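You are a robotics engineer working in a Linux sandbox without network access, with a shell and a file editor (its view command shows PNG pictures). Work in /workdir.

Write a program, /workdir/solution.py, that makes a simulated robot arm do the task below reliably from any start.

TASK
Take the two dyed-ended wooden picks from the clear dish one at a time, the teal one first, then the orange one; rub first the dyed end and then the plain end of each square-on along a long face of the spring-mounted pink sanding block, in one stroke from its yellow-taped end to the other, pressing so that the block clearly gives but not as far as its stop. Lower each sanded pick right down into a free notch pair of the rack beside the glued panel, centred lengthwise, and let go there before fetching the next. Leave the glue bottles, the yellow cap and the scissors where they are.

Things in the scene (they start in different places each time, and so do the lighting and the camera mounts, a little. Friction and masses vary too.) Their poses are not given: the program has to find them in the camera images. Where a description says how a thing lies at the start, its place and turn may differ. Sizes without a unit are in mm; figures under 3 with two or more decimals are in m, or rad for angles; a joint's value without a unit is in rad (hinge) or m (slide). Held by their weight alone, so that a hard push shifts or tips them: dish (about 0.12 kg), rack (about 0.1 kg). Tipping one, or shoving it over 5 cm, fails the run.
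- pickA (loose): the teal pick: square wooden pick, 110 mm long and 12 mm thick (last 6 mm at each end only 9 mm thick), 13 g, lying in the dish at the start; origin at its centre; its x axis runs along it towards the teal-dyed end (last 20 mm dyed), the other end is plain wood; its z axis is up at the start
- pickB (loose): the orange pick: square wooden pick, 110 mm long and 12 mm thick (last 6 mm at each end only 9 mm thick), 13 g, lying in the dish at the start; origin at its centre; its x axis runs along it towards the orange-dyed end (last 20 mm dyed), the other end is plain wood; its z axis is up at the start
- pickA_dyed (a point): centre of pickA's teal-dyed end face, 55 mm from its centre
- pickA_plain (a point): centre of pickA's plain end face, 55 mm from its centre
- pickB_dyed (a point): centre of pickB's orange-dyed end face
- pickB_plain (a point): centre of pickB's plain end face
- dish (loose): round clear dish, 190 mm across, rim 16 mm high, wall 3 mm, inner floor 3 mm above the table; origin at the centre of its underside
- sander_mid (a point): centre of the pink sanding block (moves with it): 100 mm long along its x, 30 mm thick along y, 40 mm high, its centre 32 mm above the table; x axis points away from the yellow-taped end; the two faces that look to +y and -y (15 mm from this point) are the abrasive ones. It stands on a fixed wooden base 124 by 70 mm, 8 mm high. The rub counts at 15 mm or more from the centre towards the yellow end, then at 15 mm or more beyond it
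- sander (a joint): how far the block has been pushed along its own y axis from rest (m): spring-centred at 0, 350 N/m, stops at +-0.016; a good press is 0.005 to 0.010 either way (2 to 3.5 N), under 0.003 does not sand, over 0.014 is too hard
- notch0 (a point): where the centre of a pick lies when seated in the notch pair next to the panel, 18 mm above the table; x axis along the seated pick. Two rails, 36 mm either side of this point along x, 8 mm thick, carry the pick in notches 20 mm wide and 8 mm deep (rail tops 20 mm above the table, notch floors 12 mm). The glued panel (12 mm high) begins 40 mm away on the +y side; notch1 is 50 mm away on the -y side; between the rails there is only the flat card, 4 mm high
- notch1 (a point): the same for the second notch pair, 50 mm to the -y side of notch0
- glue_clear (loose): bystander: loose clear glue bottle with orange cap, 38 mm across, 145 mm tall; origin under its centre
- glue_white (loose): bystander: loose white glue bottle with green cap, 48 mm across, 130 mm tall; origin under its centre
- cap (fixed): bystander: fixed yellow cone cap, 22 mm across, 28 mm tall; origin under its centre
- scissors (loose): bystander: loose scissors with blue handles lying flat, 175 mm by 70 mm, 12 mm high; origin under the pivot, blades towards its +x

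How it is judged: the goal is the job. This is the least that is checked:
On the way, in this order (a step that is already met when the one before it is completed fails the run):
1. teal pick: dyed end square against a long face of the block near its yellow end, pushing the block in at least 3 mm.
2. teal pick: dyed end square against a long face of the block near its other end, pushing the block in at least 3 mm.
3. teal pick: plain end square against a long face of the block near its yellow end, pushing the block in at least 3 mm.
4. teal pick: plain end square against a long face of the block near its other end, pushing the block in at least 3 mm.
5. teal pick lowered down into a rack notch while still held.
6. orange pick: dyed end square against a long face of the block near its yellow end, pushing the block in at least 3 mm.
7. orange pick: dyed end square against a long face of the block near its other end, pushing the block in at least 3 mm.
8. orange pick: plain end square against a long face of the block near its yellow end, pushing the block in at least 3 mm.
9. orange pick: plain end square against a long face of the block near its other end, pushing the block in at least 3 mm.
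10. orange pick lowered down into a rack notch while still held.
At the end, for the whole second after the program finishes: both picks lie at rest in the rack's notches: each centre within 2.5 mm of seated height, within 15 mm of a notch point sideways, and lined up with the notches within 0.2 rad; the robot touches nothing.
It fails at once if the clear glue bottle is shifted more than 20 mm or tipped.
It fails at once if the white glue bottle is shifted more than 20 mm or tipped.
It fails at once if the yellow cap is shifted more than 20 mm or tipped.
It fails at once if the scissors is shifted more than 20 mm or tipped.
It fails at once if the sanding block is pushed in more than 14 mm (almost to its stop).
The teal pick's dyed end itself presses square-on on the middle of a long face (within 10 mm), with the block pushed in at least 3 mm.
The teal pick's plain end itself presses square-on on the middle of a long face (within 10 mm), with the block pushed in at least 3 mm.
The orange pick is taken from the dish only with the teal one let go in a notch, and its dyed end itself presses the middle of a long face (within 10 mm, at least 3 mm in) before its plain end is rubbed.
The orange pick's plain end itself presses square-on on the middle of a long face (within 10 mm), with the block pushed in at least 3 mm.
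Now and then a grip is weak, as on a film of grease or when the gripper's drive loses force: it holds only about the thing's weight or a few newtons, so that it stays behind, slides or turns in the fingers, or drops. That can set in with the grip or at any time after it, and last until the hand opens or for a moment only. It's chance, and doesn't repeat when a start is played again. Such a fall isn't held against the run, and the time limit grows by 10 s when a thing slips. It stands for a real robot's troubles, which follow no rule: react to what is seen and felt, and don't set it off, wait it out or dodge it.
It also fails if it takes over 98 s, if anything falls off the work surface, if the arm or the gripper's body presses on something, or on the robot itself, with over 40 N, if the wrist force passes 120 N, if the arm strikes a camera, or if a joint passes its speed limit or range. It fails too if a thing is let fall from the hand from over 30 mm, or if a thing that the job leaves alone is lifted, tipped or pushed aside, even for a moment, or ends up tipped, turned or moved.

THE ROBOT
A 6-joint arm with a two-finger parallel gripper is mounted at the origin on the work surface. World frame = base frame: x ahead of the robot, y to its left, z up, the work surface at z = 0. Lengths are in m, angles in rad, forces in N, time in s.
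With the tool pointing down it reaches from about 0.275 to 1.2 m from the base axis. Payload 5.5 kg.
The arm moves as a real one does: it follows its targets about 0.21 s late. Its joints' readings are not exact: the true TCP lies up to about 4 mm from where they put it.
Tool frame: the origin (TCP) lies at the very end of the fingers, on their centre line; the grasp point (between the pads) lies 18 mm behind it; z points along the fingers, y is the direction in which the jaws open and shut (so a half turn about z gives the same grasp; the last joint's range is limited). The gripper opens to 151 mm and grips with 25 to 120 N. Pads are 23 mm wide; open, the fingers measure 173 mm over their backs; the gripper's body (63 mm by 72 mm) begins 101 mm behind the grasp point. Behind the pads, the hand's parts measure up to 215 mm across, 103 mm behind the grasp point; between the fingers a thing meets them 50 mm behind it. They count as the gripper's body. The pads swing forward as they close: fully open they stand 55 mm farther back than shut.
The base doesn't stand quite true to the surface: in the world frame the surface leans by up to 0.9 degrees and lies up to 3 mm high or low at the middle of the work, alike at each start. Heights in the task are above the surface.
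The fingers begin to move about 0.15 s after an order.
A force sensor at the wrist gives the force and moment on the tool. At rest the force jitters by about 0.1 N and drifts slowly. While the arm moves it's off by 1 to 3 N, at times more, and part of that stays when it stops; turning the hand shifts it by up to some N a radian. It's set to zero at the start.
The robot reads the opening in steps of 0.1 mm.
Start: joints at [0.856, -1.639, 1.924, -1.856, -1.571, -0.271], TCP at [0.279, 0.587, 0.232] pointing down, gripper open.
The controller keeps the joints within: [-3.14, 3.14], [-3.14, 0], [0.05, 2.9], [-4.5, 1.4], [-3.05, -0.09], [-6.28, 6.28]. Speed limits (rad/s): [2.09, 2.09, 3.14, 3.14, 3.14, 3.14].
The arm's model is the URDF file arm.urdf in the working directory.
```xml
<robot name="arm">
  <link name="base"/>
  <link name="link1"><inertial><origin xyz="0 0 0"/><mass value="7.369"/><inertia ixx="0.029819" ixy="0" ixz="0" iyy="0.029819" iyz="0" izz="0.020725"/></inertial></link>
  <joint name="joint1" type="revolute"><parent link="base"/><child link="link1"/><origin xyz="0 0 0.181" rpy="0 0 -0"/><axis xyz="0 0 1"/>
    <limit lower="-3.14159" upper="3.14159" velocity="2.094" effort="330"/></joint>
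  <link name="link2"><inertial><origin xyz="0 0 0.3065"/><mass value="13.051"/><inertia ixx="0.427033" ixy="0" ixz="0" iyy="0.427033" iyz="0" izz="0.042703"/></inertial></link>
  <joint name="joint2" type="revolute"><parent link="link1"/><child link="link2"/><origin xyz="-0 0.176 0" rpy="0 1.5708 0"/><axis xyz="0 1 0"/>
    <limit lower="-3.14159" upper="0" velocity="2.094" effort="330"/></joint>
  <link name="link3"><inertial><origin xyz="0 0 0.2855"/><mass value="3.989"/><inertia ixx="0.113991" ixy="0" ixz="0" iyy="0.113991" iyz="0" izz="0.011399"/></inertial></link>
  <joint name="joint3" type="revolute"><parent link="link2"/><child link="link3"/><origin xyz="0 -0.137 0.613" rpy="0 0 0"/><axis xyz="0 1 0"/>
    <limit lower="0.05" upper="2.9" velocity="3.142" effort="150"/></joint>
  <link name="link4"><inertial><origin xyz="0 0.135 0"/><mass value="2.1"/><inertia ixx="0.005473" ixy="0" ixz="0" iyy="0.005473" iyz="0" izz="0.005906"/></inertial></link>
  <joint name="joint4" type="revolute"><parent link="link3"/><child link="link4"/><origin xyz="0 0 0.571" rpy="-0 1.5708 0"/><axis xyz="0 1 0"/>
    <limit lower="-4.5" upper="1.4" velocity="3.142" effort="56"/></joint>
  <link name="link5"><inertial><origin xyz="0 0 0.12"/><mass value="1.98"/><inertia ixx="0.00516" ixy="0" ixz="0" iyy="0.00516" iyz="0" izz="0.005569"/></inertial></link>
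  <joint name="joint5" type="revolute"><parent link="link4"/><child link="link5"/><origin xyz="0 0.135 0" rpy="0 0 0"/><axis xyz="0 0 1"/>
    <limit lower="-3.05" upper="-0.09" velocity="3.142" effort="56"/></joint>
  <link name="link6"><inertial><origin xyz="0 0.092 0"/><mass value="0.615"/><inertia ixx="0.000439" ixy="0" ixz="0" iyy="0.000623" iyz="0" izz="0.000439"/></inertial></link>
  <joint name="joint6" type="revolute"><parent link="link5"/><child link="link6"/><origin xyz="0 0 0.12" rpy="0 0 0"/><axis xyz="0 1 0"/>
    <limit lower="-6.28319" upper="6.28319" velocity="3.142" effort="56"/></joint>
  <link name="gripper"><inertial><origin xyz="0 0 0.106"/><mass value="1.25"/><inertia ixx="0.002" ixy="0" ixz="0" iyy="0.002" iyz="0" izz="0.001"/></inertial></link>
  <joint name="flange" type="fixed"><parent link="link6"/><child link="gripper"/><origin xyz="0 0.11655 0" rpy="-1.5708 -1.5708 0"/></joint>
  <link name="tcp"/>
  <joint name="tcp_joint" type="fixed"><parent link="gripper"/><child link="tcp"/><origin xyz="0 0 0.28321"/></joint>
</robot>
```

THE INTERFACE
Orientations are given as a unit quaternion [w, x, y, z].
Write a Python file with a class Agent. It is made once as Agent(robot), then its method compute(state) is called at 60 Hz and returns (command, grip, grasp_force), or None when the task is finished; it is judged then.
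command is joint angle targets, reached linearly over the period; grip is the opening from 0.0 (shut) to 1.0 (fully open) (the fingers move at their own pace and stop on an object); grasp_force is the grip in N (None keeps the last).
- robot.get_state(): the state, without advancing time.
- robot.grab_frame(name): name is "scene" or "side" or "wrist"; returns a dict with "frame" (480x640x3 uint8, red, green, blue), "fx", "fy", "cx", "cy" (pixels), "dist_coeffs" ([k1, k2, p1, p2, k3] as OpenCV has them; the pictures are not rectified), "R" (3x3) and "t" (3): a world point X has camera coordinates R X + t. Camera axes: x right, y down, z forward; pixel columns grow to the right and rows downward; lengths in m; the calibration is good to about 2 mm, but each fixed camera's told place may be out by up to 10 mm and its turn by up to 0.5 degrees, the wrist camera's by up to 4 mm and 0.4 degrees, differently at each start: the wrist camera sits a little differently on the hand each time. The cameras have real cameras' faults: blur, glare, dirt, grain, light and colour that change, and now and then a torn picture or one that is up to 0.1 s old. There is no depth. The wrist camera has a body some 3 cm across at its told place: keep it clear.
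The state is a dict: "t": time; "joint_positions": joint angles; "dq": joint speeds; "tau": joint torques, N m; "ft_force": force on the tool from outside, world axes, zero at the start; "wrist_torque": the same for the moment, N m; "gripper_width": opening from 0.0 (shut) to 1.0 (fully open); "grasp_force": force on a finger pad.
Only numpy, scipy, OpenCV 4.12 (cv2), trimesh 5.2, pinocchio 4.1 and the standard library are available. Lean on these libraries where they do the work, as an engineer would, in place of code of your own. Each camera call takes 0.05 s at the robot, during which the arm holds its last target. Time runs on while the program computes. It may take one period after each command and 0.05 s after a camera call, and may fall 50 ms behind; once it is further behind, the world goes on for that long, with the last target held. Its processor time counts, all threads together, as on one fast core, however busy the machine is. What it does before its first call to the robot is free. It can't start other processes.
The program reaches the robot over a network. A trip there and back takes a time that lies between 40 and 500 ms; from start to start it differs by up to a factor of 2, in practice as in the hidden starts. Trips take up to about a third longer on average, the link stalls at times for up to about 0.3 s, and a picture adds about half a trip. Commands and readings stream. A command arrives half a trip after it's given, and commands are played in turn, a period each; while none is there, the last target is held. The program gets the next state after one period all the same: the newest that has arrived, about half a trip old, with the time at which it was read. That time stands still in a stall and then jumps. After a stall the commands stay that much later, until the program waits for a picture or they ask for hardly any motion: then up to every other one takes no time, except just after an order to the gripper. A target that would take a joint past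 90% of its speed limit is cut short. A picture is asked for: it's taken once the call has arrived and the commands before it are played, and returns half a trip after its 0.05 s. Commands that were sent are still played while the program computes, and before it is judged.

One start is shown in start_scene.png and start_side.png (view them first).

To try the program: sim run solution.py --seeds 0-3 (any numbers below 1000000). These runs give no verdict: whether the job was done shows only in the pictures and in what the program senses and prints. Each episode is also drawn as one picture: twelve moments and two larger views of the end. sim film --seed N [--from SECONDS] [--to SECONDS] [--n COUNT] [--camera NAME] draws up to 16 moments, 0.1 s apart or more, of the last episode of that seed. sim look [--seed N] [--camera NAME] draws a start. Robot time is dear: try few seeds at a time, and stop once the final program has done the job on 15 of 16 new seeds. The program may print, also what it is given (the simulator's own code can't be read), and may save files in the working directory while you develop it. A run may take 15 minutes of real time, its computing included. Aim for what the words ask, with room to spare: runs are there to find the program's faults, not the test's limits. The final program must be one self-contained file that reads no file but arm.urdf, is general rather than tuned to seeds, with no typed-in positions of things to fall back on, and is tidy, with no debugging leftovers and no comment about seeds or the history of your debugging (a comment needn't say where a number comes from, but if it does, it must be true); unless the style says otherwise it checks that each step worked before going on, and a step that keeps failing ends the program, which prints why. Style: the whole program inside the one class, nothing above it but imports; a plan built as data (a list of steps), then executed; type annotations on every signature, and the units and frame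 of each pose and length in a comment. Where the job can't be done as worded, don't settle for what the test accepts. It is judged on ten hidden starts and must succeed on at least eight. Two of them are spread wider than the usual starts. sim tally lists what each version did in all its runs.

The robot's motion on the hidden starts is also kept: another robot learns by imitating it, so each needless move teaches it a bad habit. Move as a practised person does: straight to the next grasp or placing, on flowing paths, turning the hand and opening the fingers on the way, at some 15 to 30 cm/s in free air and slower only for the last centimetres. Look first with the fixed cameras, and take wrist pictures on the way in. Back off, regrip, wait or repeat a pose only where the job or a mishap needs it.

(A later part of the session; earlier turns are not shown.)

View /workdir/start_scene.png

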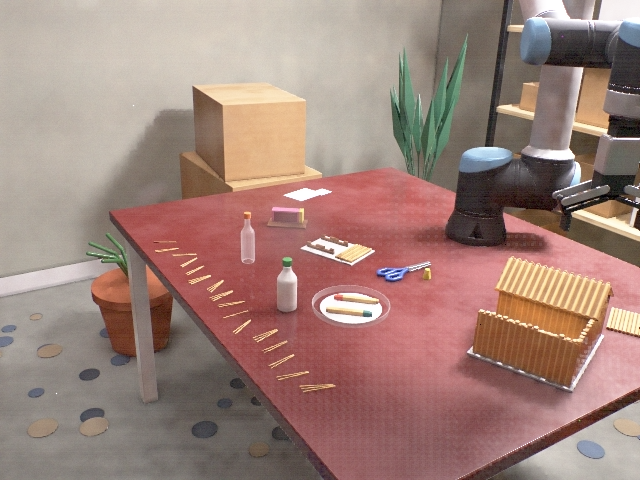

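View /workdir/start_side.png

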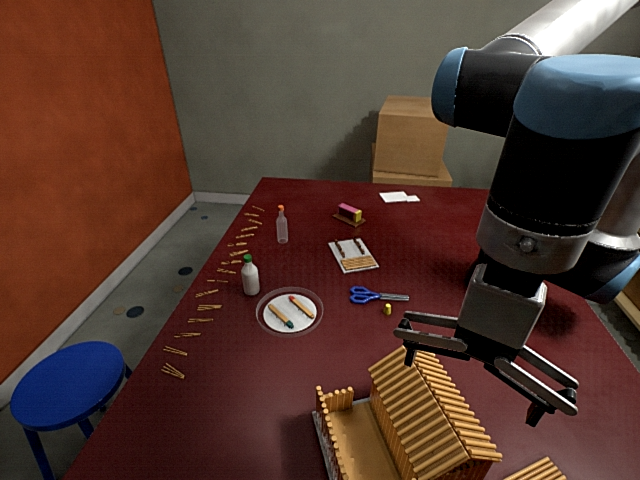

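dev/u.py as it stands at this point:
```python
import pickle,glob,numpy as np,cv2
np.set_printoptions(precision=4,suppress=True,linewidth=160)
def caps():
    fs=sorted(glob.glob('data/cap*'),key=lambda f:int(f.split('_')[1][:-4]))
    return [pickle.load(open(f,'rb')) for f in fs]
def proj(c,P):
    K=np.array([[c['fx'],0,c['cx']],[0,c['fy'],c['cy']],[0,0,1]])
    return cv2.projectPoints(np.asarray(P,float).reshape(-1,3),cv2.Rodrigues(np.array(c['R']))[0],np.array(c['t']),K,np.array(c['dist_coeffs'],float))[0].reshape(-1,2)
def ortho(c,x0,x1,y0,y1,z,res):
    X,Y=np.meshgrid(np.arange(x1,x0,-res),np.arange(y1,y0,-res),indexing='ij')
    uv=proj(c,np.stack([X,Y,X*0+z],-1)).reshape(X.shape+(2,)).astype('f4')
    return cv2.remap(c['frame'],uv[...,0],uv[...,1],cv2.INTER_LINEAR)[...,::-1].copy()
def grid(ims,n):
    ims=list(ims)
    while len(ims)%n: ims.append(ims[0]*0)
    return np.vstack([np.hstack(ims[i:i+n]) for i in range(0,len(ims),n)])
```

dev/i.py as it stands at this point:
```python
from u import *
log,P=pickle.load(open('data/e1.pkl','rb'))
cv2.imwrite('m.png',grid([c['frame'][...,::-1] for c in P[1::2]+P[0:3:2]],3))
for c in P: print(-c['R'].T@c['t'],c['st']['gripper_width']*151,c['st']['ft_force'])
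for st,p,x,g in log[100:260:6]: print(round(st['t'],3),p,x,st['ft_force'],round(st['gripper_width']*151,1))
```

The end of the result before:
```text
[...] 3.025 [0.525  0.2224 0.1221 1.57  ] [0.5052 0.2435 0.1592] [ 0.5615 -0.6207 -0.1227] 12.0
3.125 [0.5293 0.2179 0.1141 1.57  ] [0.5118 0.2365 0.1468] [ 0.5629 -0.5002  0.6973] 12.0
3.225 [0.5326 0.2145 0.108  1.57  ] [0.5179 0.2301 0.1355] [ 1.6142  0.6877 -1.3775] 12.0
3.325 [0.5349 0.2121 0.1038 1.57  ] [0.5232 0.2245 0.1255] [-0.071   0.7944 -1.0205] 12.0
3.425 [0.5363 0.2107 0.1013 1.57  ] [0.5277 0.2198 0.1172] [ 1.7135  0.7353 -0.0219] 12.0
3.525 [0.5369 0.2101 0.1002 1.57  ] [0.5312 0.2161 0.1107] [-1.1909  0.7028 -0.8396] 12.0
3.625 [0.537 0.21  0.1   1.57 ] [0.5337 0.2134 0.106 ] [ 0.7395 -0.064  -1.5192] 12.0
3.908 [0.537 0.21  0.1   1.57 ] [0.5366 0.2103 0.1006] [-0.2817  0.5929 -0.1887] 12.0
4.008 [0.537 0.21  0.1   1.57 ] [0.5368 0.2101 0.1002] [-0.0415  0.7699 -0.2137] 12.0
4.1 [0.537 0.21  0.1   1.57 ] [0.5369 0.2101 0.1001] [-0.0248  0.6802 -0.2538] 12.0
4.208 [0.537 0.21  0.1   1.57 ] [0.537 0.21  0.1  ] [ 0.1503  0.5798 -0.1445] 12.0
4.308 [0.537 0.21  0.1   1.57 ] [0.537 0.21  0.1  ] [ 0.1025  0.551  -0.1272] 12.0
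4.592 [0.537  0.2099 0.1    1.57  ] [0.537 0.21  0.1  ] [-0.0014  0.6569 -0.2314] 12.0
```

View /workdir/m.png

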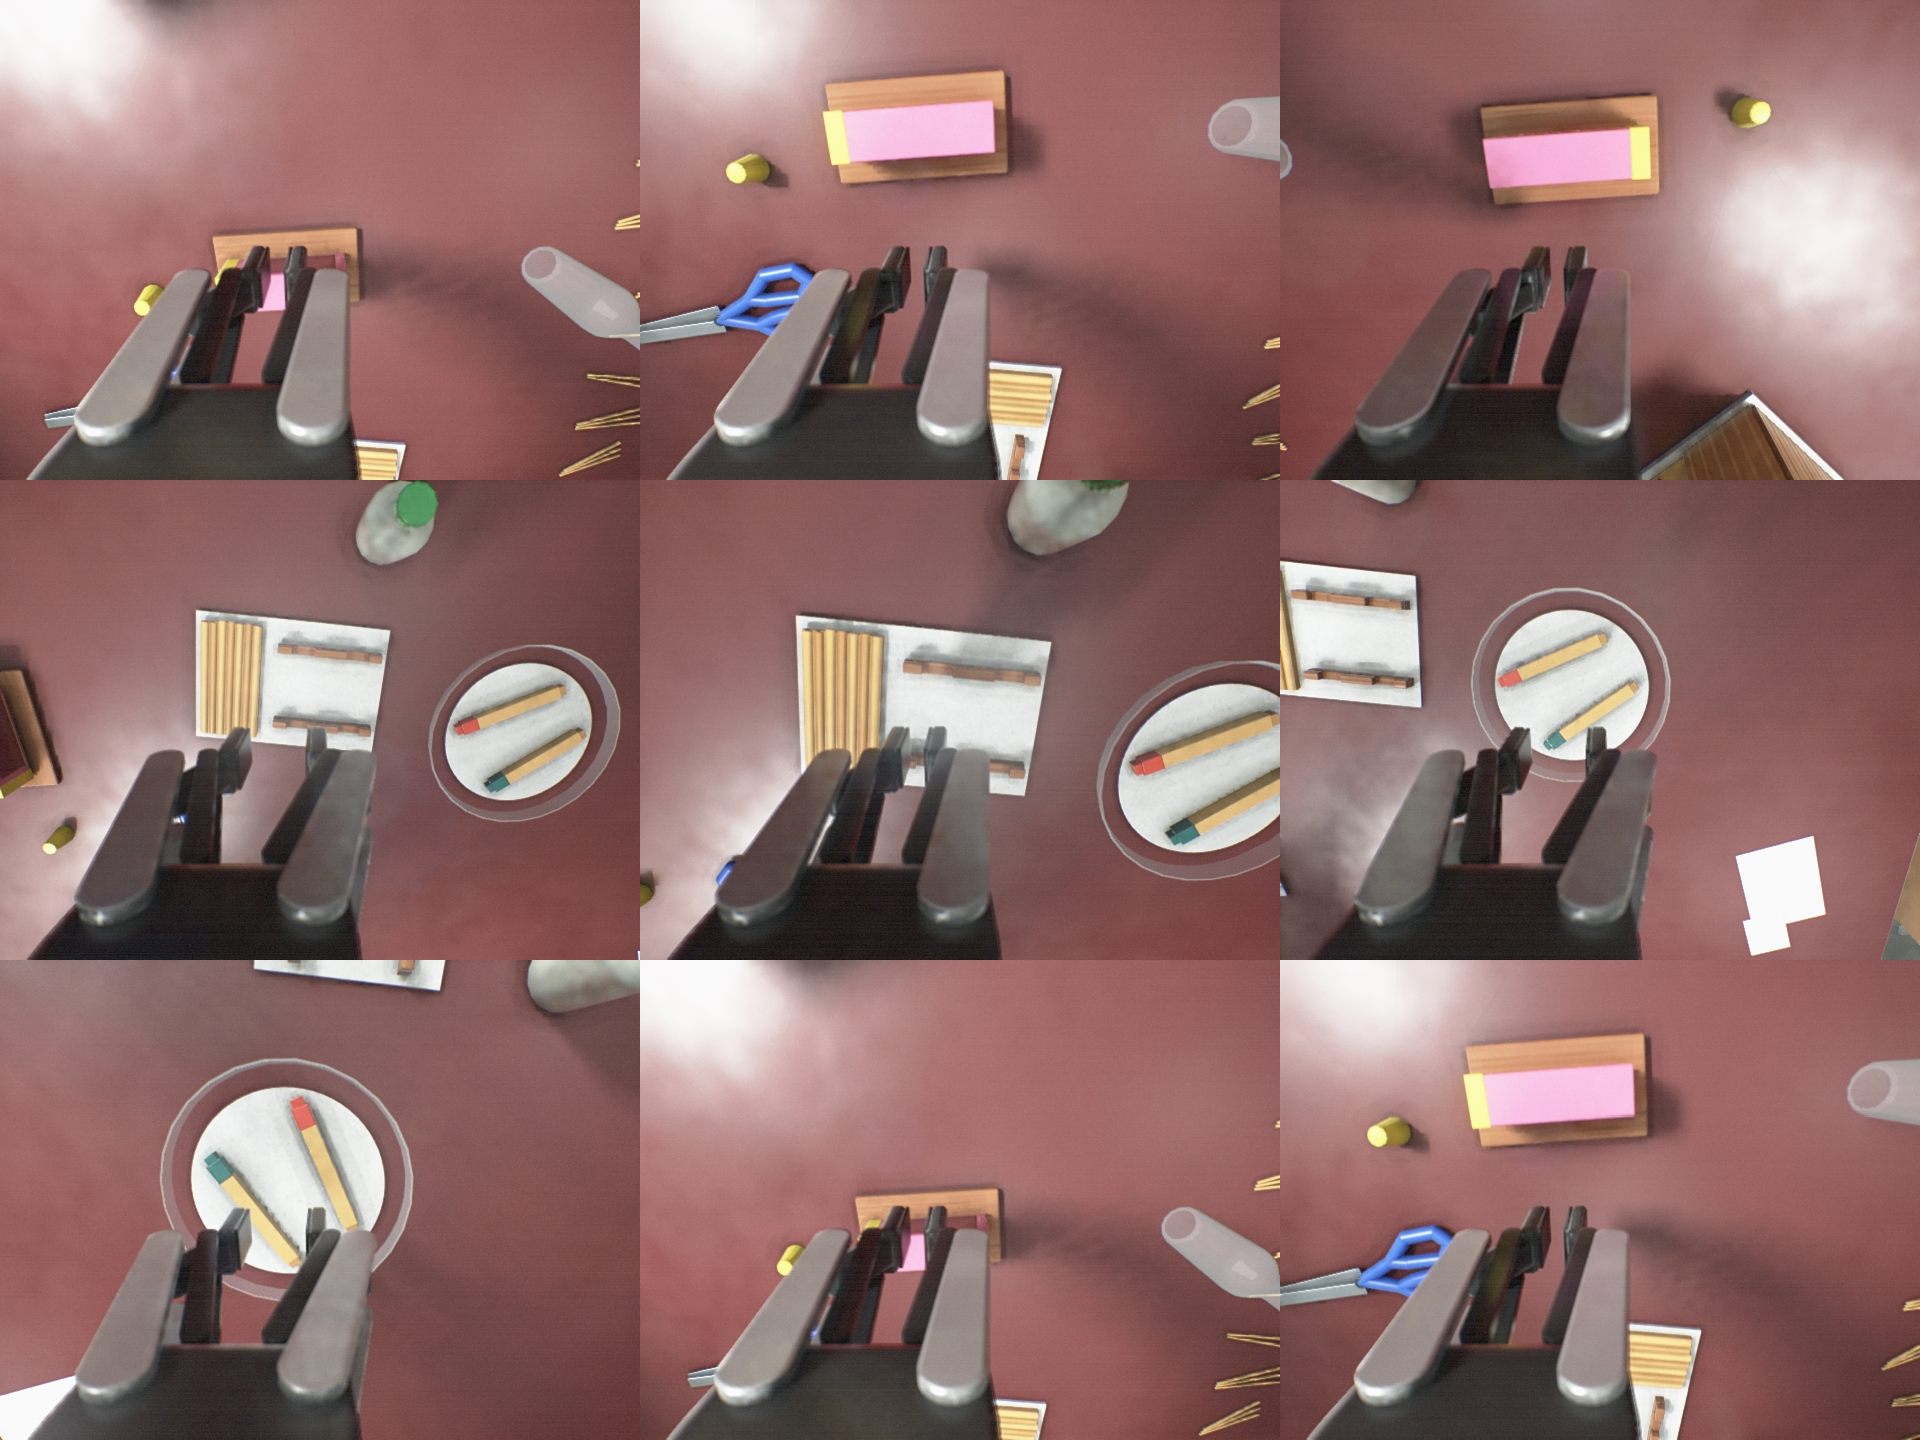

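```bash
cd /workdir; cat > dev/i.py <<'E'
from u import *
log,P=pickle.load(open('data/e1.pkl','rb'))
def o(c,x,y,z,h=.11):
    im=ortho(c,x-h,x+h,y-h,y+h,z,.00035)[:620,:620]
    return im
ims=[o(P[3],.537,.16,.052),o(P[5],.537,.16,.052),o(P[3],.537,.16,.008),o(P[7],.585,-.125,.004),o(P[9],.585,-.125,.02),o(P[13],.53,-.35,.015)]
cv2.imwrite('m.png',grid(ims,3))
cv2.imwrite('m2.png',grid([cv2.resize(P[i]['frame'][y:y+200,x:x+300,::-1],None,fx=3,fy=3,interpolation=cv2.INTER_CUBIC) for i,x,y in[(1,120,200),(3,120,40),(9,130,120),(13,140,120)]],2))
E
python dev/i.py
```

View /workdir/m.png

View /workdir/m2.png

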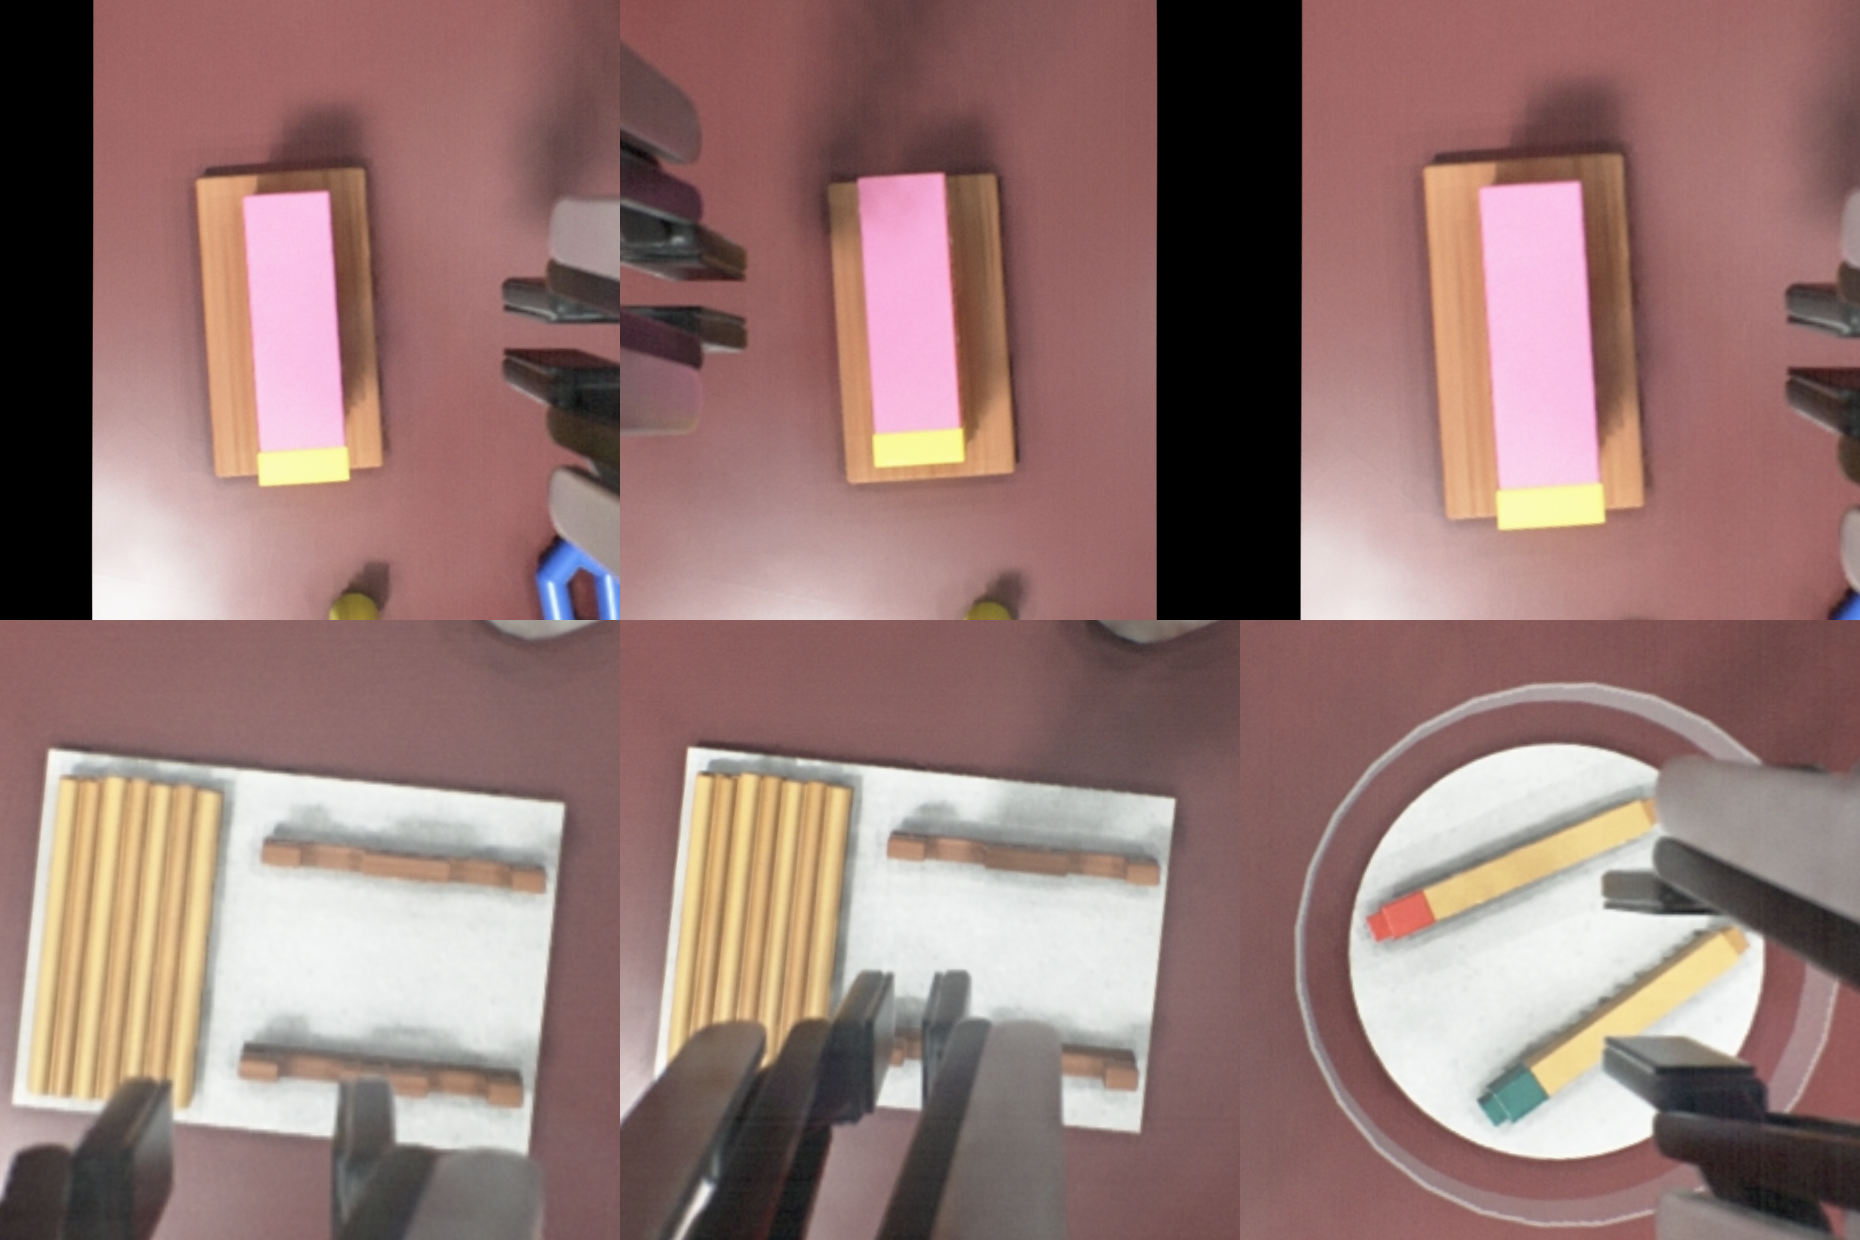

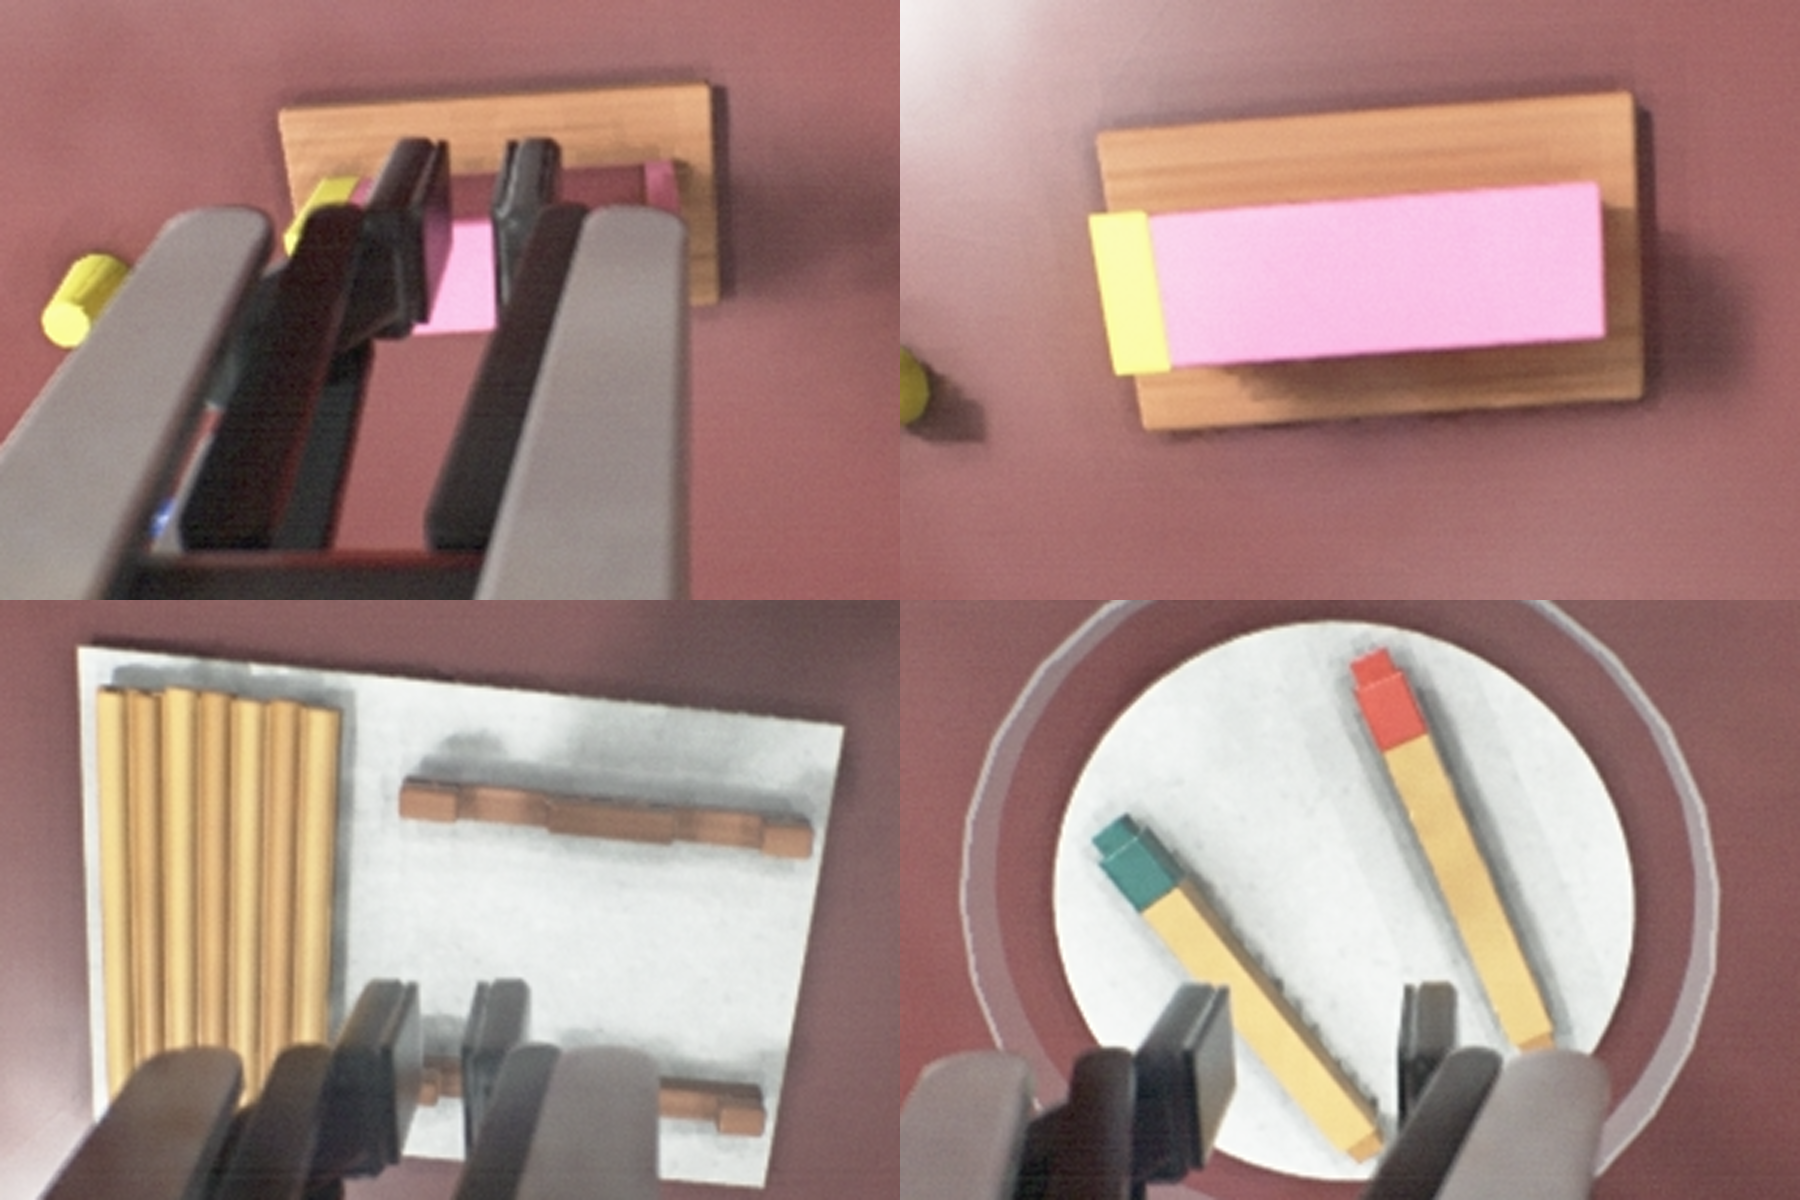

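```bash
cd /workdir; cat > dev/i.py <<'E'
from u import *
C=caps()
cv2.imwrite('m.png',grid([o['wrist']['frame'][250:450,:,::-1] for o in C],3))
cv2.imwrite('m2.png',np.vstack([np.hstack([cv2.resize(C[i]['wrist']['frame'][265:375,x:x+150,::-1],None,fx=6,fy=6,interpolation=cv2.INTER_CUBIC) for x in (10,400)]) for i in (0,3)]))
E
python dev/i.py
```

View /workdir/m.png

View /workdir/m2.png

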